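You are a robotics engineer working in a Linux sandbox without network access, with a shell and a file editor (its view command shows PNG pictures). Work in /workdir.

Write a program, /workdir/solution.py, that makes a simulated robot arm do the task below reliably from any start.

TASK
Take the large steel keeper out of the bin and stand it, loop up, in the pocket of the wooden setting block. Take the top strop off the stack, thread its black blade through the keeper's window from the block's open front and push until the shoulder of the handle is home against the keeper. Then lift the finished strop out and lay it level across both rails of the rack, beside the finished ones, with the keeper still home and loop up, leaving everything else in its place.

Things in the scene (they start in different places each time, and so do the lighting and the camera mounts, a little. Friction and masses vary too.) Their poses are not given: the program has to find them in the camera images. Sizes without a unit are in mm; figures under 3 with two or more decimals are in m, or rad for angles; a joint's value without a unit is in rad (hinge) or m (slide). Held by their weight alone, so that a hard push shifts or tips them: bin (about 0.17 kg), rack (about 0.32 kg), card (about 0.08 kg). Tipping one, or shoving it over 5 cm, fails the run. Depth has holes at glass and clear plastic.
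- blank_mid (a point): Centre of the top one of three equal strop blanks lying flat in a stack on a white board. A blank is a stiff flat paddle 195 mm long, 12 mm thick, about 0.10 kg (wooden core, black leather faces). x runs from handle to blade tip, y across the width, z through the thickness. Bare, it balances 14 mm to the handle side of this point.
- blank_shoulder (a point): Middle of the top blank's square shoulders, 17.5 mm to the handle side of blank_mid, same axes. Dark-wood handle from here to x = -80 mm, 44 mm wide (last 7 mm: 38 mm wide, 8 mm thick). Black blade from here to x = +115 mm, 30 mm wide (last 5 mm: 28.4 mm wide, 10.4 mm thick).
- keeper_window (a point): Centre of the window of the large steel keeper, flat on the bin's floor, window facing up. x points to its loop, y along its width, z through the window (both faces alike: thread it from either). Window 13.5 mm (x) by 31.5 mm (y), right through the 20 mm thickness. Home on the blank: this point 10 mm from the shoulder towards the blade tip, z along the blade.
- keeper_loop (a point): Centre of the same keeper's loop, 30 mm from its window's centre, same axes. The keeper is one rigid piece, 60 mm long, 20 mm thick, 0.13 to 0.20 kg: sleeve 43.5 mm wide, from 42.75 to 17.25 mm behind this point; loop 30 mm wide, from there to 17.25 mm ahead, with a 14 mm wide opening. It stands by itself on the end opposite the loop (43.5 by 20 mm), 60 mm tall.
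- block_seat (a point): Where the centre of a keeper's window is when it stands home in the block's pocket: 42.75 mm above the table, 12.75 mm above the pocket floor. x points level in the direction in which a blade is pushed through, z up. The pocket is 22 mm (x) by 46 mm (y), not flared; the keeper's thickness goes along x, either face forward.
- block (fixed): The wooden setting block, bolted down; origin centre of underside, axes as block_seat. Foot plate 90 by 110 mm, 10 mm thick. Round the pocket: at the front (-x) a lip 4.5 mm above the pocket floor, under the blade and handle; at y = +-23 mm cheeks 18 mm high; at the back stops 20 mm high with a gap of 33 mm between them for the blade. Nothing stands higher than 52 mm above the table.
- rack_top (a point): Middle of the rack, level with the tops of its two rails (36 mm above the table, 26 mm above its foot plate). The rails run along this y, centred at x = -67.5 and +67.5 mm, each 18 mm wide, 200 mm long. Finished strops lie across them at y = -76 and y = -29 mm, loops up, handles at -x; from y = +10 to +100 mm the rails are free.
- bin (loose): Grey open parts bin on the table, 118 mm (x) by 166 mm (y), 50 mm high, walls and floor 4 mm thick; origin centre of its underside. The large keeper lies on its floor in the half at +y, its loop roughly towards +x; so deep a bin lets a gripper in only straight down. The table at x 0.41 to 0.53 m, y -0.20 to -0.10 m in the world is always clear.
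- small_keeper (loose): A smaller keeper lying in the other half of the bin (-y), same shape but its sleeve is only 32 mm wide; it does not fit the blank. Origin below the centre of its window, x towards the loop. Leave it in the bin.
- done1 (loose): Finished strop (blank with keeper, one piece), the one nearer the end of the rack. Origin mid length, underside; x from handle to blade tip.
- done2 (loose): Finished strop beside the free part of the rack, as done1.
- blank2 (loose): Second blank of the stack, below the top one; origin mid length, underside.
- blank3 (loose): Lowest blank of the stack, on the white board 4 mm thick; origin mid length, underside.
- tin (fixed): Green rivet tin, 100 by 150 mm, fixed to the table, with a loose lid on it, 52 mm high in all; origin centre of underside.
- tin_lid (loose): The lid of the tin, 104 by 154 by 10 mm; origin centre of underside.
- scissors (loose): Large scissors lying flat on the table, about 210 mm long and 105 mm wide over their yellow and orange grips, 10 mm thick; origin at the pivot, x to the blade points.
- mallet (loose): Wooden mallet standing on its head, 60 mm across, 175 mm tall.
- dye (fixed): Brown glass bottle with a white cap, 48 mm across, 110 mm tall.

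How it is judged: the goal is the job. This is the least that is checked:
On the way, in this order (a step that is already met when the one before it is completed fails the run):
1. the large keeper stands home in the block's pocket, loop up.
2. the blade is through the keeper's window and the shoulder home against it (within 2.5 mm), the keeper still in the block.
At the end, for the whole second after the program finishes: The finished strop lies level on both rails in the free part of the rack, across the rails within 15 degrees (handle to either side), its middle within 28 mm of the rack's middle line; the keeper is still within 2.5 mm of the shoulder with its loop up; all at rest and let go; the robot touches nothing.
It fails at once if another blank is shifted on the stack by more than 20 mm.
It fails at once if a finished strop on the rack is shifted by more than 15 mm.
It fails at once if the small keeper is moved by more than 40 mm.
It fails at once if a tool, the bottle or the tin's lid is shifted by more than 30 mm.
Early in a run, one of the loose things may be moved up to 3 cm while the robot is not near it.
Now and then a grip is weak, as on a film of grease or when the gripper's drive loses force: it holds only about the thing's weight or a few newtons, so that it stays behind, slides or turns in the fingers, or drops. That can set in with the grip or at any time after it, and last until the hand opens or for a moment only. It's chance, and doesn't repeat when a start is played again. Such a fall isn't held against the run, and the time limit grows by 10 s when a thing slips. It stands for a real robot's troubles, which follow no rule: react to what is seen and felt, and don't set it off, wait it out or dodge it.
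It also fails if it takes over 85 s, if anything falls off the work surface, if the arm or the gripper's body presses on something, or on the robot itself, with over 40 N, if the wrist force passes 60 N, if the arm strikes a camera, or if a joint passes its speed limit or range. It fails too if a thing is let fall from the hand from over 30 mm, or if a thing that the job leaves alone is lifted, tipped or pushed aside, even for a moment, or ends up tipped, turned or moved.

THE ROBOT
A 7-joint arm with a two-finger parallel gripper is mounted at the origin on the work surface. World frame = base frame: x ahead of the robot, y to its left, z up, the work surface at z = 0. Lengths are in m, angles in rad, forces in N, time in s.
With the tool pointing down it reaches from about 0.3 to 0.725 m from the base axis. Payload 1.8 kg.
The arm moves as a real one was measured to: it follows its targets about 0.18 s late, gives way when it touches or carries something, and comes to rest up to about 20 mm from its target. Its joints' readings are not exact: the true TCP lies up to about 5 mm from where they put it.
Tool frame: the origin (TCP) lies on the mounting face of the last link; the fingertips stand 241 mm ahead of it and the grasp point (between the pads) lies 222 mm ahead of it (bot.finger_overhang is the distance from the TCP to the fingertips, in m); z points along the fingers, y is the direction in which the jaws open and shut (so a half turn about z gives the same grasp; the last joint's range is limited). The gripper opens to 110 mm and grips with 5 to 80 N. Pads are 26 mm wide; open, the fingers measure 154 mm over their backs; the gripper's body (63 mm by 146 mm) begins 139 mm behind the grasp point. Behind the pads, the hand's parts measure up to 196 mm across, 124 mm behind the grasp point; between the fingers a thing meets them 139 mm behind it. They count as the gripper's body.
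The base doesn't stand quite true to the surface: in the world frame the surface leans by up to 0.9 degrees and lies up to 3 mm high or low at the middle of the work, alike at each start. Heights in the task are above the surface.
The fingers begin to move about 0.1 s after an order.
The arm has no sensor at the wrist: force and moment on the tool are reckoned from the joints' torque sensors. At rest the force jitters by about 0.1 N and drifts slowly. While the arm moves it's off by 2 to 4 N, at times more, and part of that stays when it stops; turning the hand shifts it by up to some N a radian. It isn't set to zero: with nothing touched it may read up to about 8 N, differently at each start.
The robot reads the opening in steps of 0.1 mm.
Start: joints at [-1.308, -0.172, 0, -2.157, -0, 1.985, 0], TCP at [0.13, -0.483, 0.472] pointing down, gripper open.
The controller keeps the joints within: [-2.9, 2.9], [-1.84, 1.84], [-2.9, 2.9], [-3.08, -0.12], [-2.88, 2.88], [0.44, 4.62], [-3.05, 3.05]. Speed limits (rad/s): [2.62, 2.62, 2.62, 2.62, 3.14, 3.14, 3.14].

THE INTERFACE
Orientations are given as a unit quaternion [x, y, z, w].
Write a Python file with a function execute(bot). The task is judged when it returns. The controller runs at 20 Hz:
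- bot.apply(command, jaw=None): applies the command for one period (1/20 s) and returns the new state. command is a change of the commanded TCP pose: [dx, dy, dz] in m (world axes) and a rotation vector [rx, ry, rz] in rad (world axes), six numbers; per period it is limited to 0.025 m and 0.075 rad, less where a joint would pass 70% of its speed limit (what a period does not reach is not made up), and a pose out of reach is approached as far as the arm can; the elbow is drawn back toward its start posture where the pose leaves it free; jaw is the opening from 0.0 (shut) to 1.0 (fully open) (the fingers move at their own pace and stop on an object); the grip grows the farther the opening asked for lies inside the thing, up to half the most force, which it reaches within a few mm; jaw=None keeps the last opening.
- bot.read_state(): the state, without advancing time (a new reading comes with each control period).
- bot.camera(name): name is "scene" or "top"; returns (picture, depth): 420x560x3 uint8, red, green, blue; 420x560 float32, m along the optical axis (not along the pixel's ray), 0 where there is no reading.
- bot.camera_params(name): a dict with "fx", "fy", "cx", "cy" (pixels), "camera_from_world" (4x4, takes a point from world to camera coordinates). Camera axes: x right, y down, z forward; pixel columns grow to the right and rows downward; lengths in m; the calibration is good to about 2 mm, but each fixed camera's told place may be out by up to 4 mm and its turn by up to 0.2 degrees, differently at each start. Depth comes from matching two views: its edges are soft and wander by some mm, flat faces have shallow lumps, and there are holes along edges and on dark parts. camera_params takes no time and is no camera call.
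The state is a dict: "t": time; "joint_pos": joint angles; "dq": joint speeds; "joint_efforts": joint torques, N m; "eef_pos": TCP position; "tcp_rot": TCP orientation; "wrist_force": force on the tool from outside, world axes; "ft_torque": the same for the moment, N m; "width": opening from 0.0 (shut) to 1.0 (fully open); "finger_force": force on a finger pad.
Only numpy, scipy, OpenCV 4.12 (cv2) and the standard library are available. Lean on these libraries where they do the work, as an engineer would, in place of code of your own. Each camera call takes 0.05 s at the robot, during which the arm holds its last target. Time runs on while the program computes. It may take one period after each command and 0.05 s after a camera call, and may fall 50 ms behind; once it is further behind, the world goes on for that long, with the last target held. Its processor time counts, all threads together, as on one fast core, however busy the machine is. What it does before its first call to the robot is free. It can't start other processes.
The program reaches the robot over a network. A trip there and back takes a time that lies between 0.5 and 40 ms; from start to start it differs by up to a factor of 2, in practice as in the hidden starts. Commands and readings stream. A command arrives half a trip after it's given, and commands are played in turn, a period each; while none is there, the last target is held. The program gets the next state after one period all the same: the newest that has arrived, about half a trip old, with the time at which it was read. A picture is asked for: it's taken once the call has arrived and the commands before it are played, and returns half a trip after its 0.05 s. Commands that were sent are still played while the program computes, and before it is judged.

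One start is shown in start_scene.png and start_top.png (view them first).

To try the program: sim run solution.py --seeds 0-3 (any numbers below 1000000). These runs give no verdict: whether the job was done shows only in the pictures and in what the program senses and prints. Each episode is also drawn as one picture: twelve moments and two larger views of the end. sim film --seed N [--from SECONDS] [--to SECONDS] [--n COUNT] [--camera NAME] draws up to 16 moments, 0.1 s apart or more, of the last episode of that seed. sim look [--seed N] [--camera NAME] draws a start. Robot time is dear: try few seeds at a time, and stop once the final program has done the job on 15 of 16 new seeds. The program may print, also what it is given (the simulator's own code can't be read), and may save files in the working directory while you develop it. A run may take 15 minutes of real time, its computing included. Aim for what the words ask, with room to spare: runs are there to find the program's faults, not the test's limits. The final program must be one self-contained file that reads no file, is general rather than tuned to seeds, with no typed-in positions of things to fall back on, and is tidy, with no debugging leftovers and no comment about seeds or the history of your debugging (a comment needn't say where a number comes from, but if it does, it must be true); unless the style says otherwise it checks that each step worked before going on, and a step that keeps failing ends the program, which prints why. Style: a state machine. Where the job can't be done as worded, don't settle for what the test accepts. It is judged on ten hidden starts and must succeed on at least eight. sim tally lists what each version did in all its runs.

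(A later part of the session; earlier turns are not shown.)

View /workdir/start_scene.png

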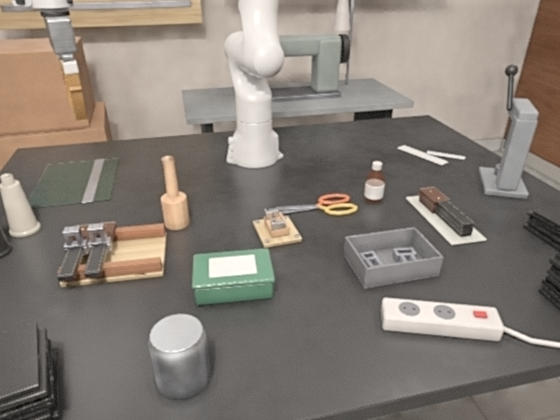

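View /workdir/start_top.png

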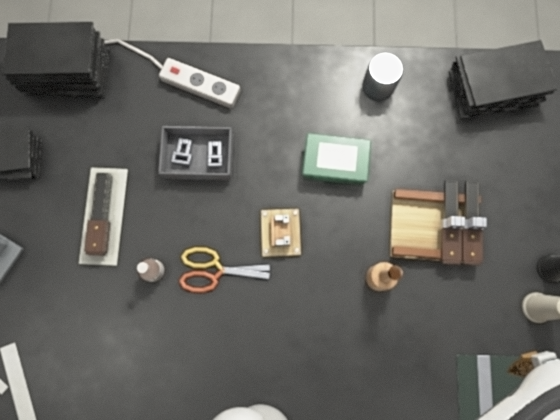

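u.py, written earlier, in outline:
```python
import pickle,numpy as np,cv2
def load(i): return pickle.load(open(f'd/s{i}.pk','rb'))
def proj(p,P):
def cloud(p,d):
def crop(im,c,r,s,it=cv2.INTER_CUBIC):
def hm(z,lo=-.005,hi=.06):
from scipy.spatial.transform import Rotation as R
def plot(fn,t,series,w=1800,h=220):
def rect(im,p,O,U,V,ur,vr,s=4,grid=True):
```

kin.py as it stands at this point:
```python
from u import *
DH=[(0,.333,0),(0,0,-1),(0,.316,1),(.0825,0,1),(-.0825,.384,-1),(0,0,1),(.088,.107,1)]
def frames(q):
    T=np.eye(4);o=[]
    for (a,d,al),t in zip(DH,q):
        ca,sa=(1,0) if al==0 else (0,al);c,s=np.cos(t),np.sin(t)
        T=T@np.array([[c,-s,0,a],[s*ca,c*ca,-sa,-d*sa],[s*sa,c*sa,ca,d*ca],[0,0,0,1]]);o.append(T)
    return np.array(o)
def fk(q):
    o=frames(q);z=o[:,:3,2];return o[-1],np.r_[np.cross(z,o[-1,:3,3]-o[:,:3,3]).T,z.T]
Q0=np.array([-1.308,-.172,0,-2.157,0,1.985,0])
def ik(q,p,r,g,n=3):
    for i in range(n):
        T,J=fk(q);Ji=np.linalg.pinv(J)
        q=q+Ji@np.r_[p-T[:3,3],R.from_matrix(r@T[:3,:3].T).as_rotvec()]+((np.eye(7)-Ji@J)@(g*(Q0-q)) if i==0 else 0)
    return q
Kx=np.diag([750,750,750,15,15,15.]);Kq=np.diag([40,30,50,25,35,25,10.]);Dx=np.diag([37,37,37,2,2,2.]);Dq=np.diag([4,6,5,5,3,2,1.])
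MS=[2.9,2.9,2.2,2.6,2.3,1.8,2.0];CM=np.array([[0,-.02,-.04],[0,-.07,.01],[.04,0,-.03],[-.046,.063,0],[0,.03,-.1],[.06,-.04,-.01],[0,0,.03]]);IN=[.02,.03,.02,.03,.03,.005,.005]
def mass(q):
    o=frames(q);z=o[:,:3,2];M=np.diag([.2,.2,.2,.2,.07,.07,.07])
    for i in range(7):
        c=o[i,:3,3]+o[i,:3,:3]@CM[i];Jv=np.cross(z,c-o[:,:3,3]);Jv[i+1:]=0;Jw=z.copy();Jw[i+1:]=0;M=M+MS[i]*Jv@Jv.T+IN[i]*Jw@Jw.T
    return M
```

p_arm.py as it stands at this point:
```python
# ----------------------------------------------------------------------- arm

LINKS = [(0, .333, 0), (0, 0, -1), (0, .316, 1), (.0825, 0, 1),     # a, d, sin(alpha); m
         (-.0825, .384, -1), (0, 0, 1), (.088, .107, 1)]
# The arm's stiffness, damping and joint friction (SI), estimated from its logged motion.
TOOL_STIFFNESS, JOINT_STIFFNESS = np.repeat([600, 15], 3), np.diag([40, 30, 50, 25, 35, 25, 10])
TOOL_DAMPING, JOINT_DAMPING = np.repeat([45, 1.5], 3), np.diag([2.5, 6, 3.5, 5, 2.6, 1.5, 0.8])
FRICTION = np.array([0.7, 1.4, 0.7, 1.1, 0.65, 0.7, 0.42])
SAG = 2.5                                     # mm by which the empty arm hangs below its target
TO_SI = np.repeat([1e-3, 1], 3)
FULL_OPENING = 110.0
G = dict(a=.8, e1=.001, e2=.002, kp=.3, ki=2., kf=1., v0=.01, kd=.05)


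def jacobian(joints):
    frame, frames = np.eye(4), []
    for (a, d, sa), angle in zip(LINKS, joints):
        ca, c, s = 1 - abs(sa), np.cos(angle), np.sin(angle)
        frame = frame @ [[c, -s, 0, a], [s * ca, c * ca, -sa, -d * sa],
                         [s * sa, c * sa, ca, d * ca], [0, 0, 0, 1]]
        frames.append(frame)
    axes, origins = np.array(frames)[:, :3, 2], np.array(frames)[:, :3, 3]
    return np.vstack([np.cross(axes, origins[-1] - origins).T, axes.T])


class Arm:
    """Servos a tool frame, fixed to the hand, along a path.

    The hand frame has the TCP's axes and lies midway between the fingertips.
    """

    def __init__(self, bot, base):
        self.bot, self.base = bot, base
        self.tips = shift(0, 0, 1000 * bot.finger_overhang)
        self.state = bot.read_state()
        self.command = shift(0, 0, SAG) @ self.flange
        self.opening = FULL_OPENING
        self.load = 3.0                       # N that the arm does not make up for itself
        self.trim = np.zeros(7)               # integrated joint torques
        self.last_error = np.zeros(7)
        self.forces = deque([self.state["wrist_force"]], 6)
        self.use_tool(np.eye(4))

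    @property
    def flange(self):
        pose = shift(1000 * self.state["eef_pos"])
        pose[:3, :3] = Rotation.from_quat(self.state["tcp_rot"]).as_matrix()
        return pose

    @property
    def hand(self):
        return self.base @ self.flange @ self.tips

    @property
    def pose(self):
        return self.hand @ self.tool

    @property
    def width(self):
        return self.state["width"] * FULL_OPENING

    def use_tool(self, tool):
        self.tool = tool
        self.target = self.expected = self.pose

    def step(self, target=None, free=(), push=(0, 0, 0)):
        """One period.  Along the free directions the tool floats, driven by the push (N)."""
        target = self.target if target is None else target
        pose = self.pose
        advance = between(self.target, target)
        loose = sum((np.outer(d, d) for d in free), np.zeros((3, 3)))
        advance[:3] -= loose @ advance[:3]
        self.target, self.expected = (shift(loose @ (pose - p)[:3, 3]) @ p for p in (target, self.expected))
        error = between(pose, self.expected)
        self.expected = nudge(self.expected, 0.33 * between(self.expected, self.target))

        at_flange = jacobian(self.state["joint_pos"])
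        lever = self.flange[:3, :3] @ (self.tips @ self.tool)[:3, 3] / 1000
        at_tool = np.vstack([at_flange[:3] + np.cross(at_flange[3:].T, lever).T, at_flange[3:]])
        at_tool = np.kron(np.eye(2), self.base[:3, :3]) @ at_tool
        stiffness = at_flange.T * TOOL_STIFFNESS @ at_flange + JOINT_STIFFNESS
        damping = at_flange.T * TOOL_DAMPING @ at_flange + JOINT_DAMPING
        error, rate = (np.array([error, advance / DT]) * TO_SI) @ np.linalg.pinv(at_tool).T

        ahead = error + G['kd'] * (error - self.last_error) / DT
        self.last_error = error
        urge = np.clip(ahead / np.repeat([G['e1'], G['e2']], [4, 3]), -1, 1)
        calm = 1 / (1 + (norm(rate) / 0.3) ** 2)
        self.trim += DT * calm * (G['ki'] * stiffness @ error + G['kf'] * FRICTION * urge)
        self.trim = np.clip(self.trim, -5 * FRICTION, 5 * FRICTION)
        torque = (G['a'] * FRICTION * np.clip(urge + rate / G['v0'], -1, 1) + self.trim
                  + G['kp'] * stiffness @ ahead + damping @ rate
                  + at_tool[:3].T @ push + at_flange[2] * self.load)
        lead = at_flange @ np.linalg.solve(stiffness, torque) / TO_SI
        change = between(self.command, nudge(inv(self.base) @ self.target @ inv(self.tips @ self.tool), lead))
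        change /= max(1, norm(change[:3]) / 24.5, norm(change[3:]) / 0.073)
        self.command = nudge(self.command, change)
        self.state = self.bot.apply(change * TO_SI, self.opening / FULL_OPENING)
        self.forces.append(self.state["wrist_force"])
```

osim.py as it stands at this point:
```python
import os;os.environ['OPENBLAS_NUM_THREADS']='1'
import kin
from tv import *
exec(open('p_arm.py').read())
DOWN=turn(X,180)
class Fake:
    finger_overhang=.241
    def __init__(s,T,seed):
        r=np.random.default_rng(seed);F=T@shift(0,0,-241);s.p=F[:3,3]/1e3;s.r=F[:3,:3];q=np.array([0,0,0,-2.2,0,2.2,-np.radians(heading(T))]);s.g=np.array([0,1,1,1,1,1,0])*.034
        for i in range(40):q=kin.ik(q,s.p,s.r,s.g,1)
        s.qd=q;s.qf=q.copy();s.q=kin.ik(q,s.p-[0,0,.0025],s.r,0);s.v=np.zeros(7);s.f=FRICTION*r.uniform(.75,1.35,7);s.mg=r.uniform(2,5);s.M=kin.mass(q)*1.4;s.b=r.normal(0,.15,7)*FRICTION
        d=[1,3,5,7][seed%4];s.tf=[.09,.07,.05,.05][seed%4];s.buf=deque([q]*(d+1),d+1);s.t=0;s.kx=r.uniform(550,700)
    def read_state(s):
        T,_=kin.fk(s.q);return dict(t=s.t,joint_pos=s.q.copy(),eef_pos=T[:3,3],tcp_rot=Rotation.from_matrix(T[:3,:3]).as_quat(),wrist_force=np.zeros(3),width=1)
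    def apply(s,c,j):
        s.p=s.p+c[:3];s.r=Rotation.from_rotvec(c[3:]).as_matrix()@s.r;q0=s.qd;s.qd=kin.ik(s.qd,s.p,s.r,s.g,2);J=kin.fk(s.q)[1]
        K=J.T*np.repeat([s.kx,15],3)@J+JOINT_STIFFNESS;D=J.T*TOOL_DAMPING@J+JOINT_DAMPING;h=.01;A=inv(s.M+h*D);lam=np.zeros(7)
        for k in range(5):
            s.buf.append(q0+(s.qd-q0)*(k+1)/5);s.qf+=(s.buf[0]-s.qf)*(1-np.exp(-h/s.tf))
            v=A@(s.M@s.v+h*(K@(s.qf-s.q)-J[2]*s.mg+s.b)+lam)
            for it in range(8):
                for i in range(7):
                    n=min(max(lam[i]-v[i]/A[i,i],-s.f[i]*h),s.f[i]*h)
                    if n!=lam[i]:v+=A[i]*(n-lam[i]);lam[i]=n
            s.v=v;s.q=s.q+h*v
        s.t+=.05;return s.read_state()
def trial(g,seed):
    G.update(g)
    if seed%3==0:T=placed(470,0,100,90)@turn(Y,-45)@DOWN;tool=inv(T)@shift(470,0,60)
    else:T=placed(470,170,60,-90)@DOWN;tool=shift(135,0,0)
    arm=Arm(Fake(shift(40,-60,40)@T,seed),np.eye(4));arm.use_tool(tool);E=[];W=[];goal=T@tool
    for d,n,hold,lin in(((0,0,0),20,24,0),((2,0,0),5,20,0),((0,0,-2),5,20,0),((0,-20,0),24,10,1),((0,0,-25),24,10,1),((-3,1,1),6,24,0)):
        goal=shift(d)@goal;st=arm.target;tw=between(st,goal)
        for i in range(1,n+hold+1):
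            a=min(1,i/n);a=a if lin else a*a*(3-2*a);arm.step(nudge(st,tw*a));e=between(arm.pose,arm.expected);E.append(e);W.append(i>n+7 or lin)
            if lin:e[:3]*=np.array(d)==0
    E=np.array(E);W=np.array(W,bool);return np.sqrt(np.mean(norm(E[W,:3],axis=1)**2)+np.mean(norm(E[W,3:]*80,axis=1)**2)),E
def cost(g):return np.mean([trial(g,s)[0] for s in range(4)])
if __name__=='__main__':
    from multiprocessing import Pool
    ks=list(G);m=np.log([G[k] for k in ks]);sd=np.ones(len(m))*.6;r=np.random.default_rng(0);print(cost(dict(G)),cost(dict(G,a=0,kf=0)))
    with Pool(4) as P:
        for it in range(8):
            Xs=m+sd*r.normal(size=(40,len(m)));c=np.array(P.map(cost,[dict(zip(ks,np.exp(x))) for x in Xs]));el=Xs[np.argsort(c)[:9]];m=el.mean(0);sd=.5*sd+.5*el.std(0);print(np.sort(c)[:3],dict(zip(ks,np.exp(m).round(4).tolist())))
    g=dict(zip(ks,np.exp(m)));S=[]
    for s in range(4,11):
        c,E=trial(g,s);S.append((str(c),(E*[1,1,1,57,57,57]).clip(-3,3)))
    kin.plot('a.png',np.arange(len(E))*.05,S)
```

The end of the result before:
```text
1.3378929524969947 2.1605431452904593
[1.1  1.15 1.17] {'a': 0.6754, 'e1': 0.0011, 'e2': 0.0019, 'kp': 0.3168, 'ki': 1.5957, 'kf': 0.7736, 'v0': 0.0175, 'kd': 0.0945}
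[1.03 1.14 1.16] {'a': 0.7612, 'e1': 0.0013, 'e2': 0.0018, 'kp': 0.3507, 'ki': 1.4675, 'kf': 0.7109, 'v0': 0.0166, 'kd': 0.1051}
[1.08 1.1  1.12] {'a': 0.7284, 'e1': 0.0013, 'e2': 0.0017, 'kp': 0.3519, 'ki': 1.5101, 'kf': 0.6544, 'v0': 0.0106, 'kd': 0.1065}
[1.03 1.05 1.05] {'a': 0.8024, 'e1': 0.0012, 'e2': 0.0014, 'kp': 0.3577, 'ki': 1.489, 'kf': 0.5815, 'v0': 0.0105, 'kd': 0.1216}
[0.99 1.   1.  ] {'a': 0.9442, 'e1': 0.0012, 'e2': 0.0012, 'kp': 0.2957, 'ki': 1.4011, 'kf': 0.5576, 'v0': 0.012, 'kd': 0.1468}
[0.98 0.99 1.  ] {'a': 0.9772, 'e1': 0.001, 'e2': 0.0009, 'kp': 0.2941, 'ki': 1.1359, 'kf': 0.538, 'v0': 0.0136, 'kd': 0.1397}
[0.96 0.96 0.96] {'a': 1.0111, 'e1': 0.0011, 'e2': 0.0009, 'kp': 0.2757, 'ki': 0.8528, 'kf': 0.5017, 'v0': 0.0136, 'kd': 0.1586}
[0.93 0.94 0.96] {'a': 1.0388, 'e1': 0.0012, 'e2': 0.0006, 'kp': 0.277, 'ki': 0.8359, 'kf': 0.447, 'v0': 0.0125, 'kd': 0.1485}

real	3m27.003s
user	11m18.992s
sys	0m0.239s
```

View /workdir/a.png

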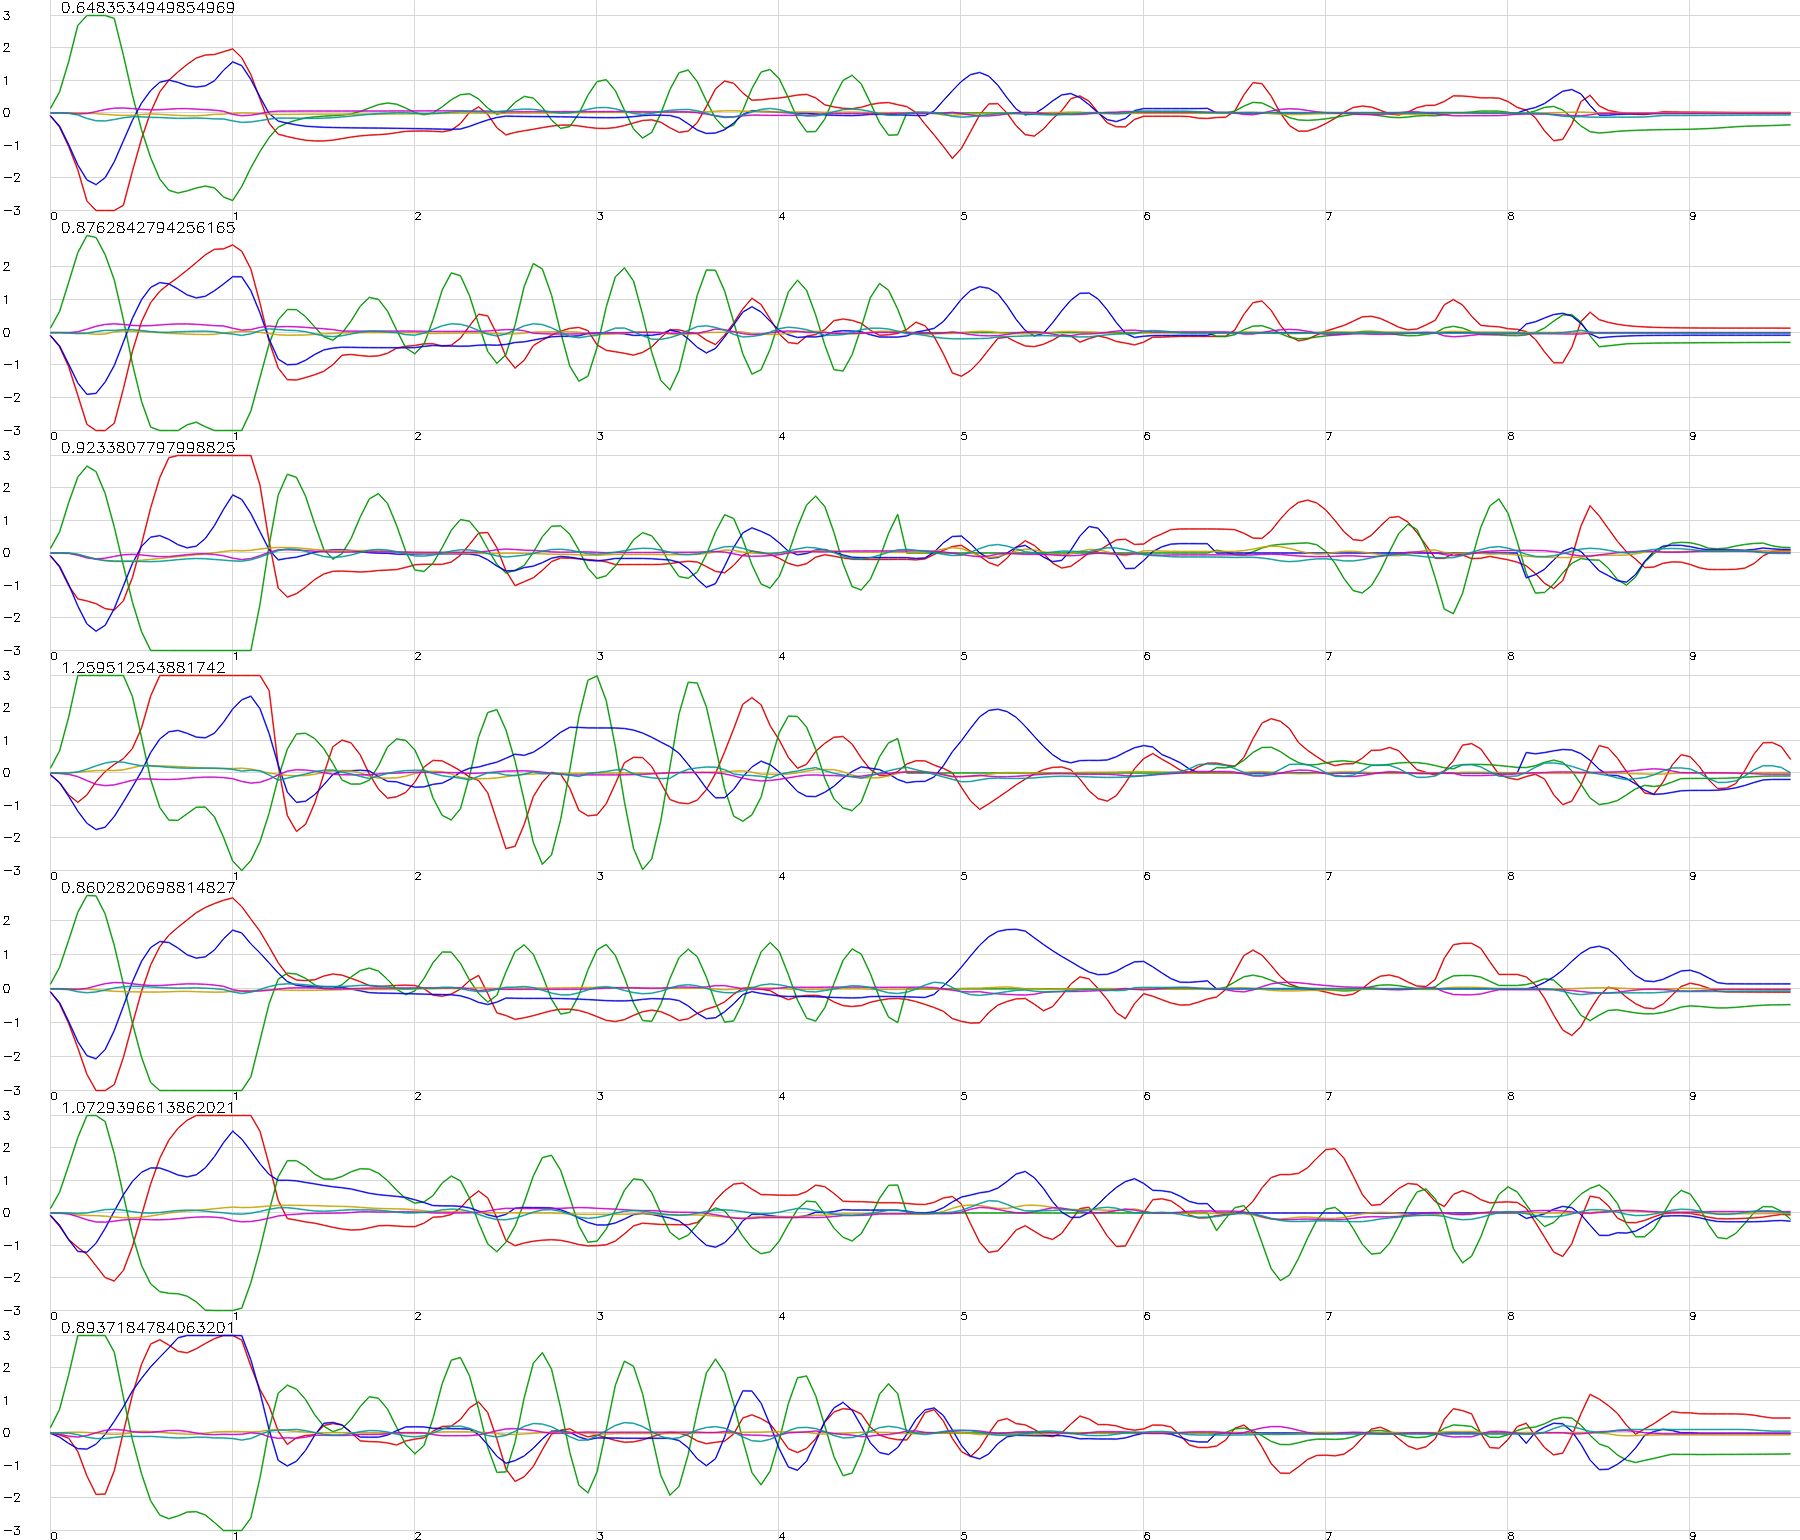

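```bash
cd /workdir; python3 - <<'E'
s=open('p_arm.py').read()
s=s.replace("G = dict(a=.8, e1=.001, e2=.002, kp=.3, ki=2., kf=1., v0=.01, kd=.05)","G = dict(a=.95, e0=.003, e1=.0012, e2=.001, kp=.28, ki=1., kf=.5, v0=.012, kd=.14)")
s=s.replace("np.repeat([G['e1'], G['e2']], [4, 3])","np.array([G[k] for k in 'e0 e1 e0 e1 e2 e2 e2'.split()])")
s=s.replace("self.target = self.expected = self.pose","self.target = self.eased = self.expected = self.pose")
s=s.replace("self.target, self.expected = (shift(loose @ (pose - p)[:3, 3]) @ p for p in (target, self.expected))","self.target, self.eased, self.expected = (\n            shift(loose @ (pose - p)[:3, 3]) @ p for p in (target, self.eased, self.expected))")
s=s.replace("        self.expected = nudge(self.expected, 0.33 * between(self.expected, self.target))","        self.eased = nudge(self.eased, 0.52 * between(self.eased, self.target))\n        self.expected = nudge(self.expected, 0.52 * between(self.expected, self.eased))")
open('p_arm.py','w').write(s)
E
cat p_head.py p_arm.py - > ex2.py <<'E'
import pickle
def execute(bot):
    DOWN=turn(X,180);arm=Arm(bot,np.eye(4));L=[]
    def go(goal,n,hold,lin=0):
        st=arm.target;tw=between(st,goal)
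        for i in range(1,n+hold+1):
            a=min(1,i/n);a=a if lin else a*a*(3-2*a);arm.step(nudge(st,tw*a));L.append(dict(arm.state,e=between(arm.pose,arm.expected),p=arm.pose[:3,3],trim=arm.trim.copy(),cmd=arm.command))
    g0=dict(G)
    go(placed(470,-100,220,0)@DOWN,36,0)
    for k,g in enumerate([{},dict(a=.8,kd=.08,e0=.004,e1=.002,e2=.002),dict(a=1.1,kd=.12,e0=.002,ki=1.5,kf=.8),{},dict(a=.8,kd=.08,e0=.004,e1=.002,e2=.002)]):
        G.update(g0);G.update(g)
        if k>2:T=placed(470,0,120,90)@turn(Y,-45)@DOWN;tool=inv(T)@shift(470,0,80)
        else:T=placed(470,170,100,-90)@DOWN;tool=shift(135,0,0)
        if k==3:go(placed(470,0,150,0)@DOWN@arm.tool,36,4)
        arm.use_tool(tool);goal=T@tool;go(shift(40,-60,40)@goal,44 if k in(0,3) else 16,0)
        for d,n,hold,lin in(((0,0,0),20,24,0),((2,0,0),5,20,0),((0,0,-2),5,20,0),((0,-20,0),24,10,1),((0,0,-25),24,10,1),((-3,1,1),6,24,0)):
            goal=shift(d)@goal;go(goal,n,hold,lin)
    pickle.dump(L,open('/workdir/d/ex2.pk','wb'))
E
sim run ex2.py --seeds 5
cat > v.py <<'E'
from u import *
L=pickle.load(open('d/ex2.pk','rb'));g=lambda k:np.array([l[k] for l in L]);t=g('t');e=g('e')
plot('a.png',t,[('p',g('p')),('ex',e[:,0].clip(-3,3)),('ey',e[:,1].clip(-3,3)),('ez',e[:,2].clip(-3,3)),('e',e[:,:3]),('rot',(e[:,3:]*57).clip(-1,1)),('trim',g('trim')),('F',g('wrist_force'))])
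E
python3 v.py
```

View /workdir/a.png

```text
seed 5: ran (59.92 s)
  peaks (forces smoothed over 0.04 s; joint_speed as a share of its limit): {'wrist_N': 2.32, 'joint_speed': 0.6}
seed 5 drawn, picture: /workdir/pics/film_10_5.png
1 run
```

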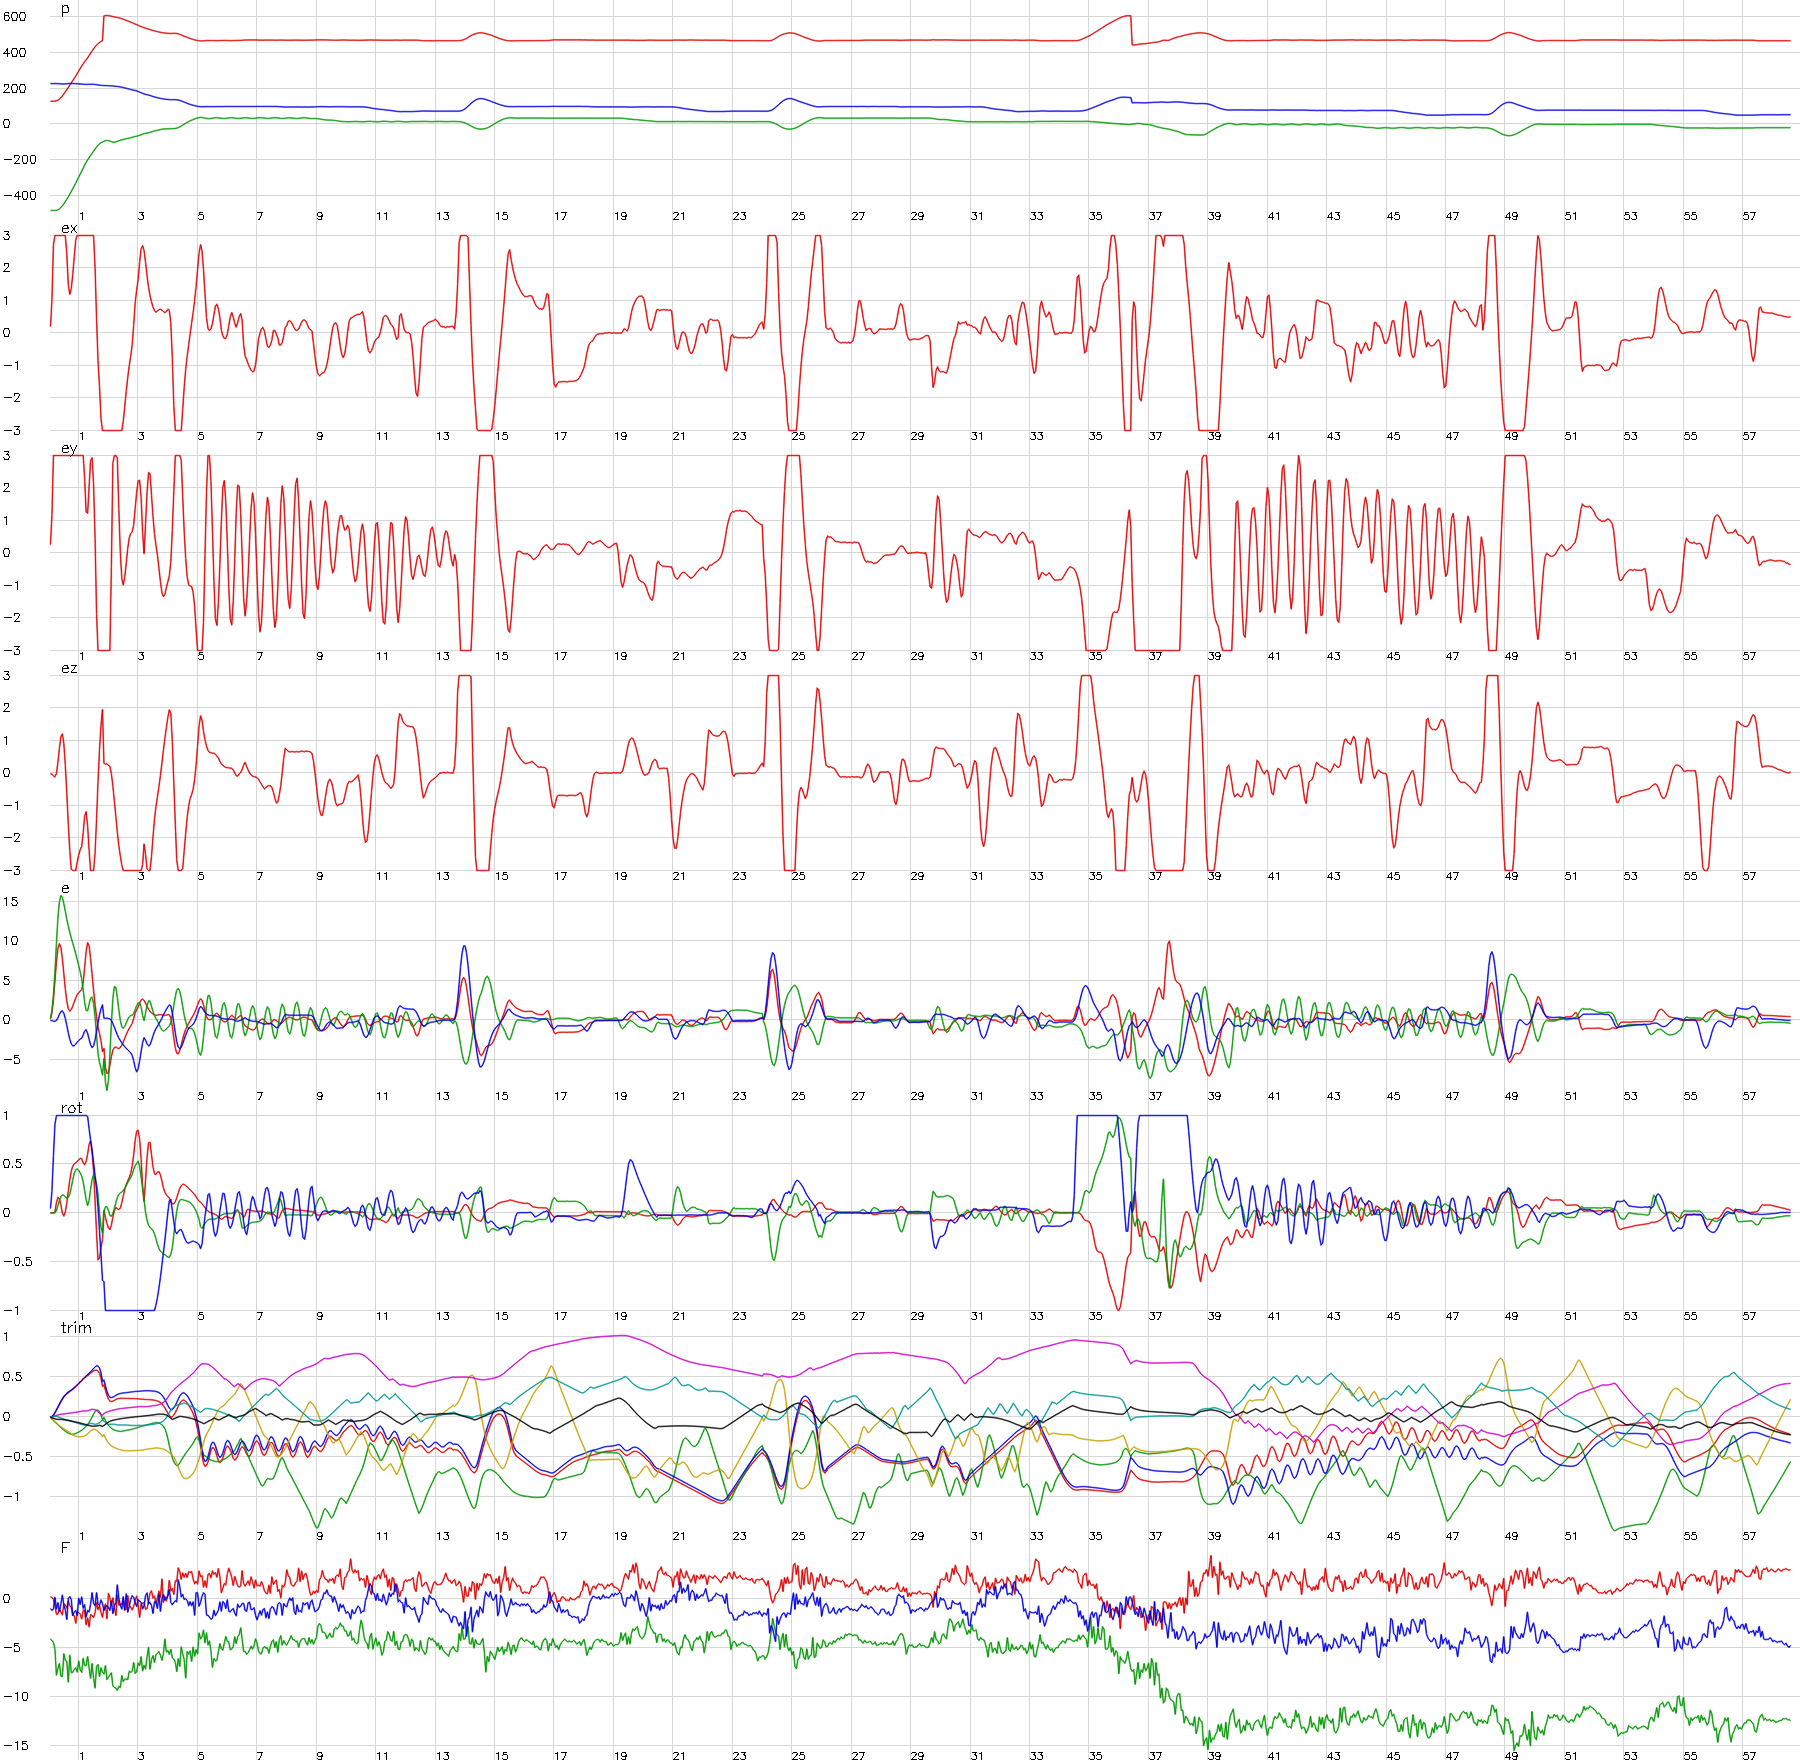

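```bash
cd /workdir; cat > v.py <<'E'
from kin import *
from scipy.optimize import least_squares
from scipy.signal import lfilter
L=pickle.load(open('d/ex2.pk','rb'));g=lambda k:np.array([l[k] for l in L])
q=g('joint_pos');t=g('t');qd=[Q0]
for c in g('cmd'):qd.append(ik(qd[-1],c[:3,3]/1e3,c[:3,:3],np.array([0,1,1,1,1,1,0])*.0335,2))
qd=np.array(qd[1:]);dq=np.gradient(q,t,axis=0);ddq=np.zeros_like(q);ddq[1:-1]=np.diff(q,2,axis=0)/.0025;print(t[:3])
J=np.array([fk(a)[1] for a in q]);M=np.array([mass(a) for a in q]);Z=np.array([fk(a)[0][:3,2] for a in q])
d1=np.diff(q,axis=0,prepend=q[:1])*20;d2=np.roll(d1,-1,0);mv=(abs(d1)>.003)&(abs(d2)>.003)&(d1*d2>0)
tt=np.arange(t[0],t[-1]+1,.005);Q=np.array([np.interp(tt,t,qd[:,j]) for j in range(7)])
def res(x):
    d,tf,ms,mg,ml,kx,kr,dx,dr=x[:9];f=x[9:16];dq_=x[16:23];kq=np.diag(Kq)
    a=np.exp(-.005/abs(tf));Qf=lfilter([1-a],[1,-a],Q-Q[:,:1])+Q[:,:1]
    e=np.array([np.interp(t-d,tt,Qf[j]) for j in range(7)]).T-q
    w=np.einsum('nij,nj->ni',J,e)*np.repeat([kx,kr],3)-np.einsum('nij,nj->ni',J,dq)*np.repeat([dx,dr],3)
    w[:,2]-=mg;w[:,3:]+=np.cross(Z*ml,[0,0,-1])
    tau=np.einsum('nij,ni->nj',J,w)+kq*e-dq_*dq-ms*np.einsum('nij,nj->ni',M,ddq)-x[23:30]
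    return (tau-f*np.sign(dq))[mv]
r=least_squares(res,np.r_[.05,.03,1,4,.3,600,15,37,2,np.ones(7),np.diag(Dq),np.zeros(7)],loss='soft_l1',f_scale=.2,x_scale='jac');np.set_printoptions(precision=3);print(r.x,r.fun.std())
E
python3 v.py
```

```text
[0.04 0.09 0.14]
[  0.065   0.048   0.56    1.431  -0.408 214.993   6.341  17.164   0.741   0.264   0.806   0.486   0.711   0.609   0.748   0.301   3.964   6.091   4.705   4.825   2.538   2.164   0.909  -0.369
  -0.421  -0.082  -0.3     0.185  -0.062  -0.014] 0.3099337829915972
```

```bash
cd /workdir; python3 - <<'E'
s=open('p_arm.py').read()
s=s.replace("G = dict(a=.95, e0=.003, e1=.0012, e2=.001, kp=.28, ki=1., kf=.5, v0=.012, kd=.14)","G = dict(a=.95, e0=.003, e1=.0015, e2=.0015, kp=.15, ki=1., kf=.5, v0=.012, kd=.12, n0=.006, lag=.5)")
s=s.replace("""        error, rate = (np.array([error, advance / DT]) * TO_SI) @ np.linalg.pinv(at_tool).T
""","""        to_joints = np.linalg.pinv(at_tool)
        error, rate = to_joints @ (error * TO_SI), to_joints @ (advance * TO_SI) / DT
        self.drift += 0.25 * (self.state["dq"] - to_joints @ at_tool @ self.state["dq"] - self.drift)
""")
s=s.replace("        calm =","        urge /= 1 + (self.drift / G['n0']) ** 2 * [1, 0, 1, 0, 0, 0, 0]\n        calm =")
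s=s.replace("        self.last_error = np.zeros(7)\n","        self.last_error = np.zeros(7)\n        self.drift = np.zeros(7)              # joint speeds of the elbow's own motion\n")
s=s.replace("self.load = 3.0","self.load = 2.5")
open('p_arm.py','w').write(s)
s=open('osim.py').read()
s=s.replace("d=[1,3,5,7][seed%4];s.tf=[.09,.07,.05,.05][seed%4]","d=[4,5,6,7][seed%4];s.tf=.05").replace("wrist_force=","dq=s.v+np.random.normal(0,.0015,7),wrist_force=").replace("print(cost(dict(G)),cost(dict(G,a=0,kf=0)))","").replace("range(8):\n            Xs","range(9):\n            Xs")
open('osim.py','w').write(s)
E
python3 osim.py
```

View /workdir/a.png

```text
[0.86 0.88 0.91] {'a': 1.0094, 'e0': 0.0021, 'e1': 0.0016, 'e2': 0.0012, 'kp': 0.1403, 'ki': 0.7276, 'kf': 0.41, 'v0': 0.0147, 'kd': 0.1206, 'n0': 0.004, 'lag': 0.6461}
[0.81 0.88 0.93] {'a': 1.0482, 'e0': 0.0027, 'e1': 0.0015, 'e2': 0.0009, 'kp': 0.1404, 'ki': 0.7167, 'kf': 0.5248, 'v0': 0.0137, 'kd': 0.1514, 'n0': 0.0038, 'lag': 0.5254}
[0.78 0.83 0.88] {'a': 1.0233, 'e0': 0.0028, 'e1': 0.0011, 'e2': 0.0009, 'kp': 0.124, 'ki': 0.5665, 'kf': 0.6513, 'v0': 0.0127, 'kd': 0.1812, 'n0': 0.0044, 'lag': 0.5792}
[0.82 0.84 0.85] {'a': 1.0259, 'e0': 0.0025, 'e1': 0.0011, 'e2': 0.0008, 'kp': 0.1472, 'ki': 0.6686, 'kf': 0.6176, 'v0': 0.0118, 'kd': 0.2048, 'n0': 0.005, 'lag': 0.7493}
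[0.75 0.78 0.8 ] {'a': 1.0171, 'e0': 0.0022, 'e1': 0.0011, 'e2': 0.0008, 'kp': 0.1588, 'ki': 0.556, 'kf': 0.5718, 'v0': 0.0112, 'kd': 0.1775, 'n0': 0.0058, 'lag': 0.849}
[0.76 0.79 0.8 ] {'a': 1.0176, 'e0': 0.0023, 'e1': 0.0011, 'e2': 0.0007, 'kp': 0.1964, 'ki': 0.392, 'kf': 0.5306, 'v0': 0.0109, 'kd': 0.1605, 'n0': 0.0045, 'lag': 1.1441}
[0.72 0.75 0.75] {'a': 1.0099, 'e0': 0.0021, 'e1': 0.001, 'e2': 0.0006, 'kp': 0.2194, 'ki': 0.4381, 'kf': 0.5518, 'v0': 0.0115, 'kd': 0.1623, 'n0': 0.0046, 'lag': 1.0593}
[0.74 0.74 0.77] {'a': 1.0076, 'e0': 0.0018, 'e1': 0.001, 'e2': 0.0007, 'kp': 0.2445, 'ki': 0.4484, 'kf': 0.5678, 'v0': 0.0113, 'kd': 0.1638, 'n0': 0.0042, 'lag': 1.0788}
[0.73 0.76 0.77] {'a': 0.9844, 'e0': 0.0016, 'e1': 0.0011, 'e2': 0.0007, 'kp': 0.2568, 'ki': 0.5039, 'kf': 0.592, 'v0': 0.0123, 'kd': 0.1634, 'n0': 0.0034, 'lag': 1.1027}
```

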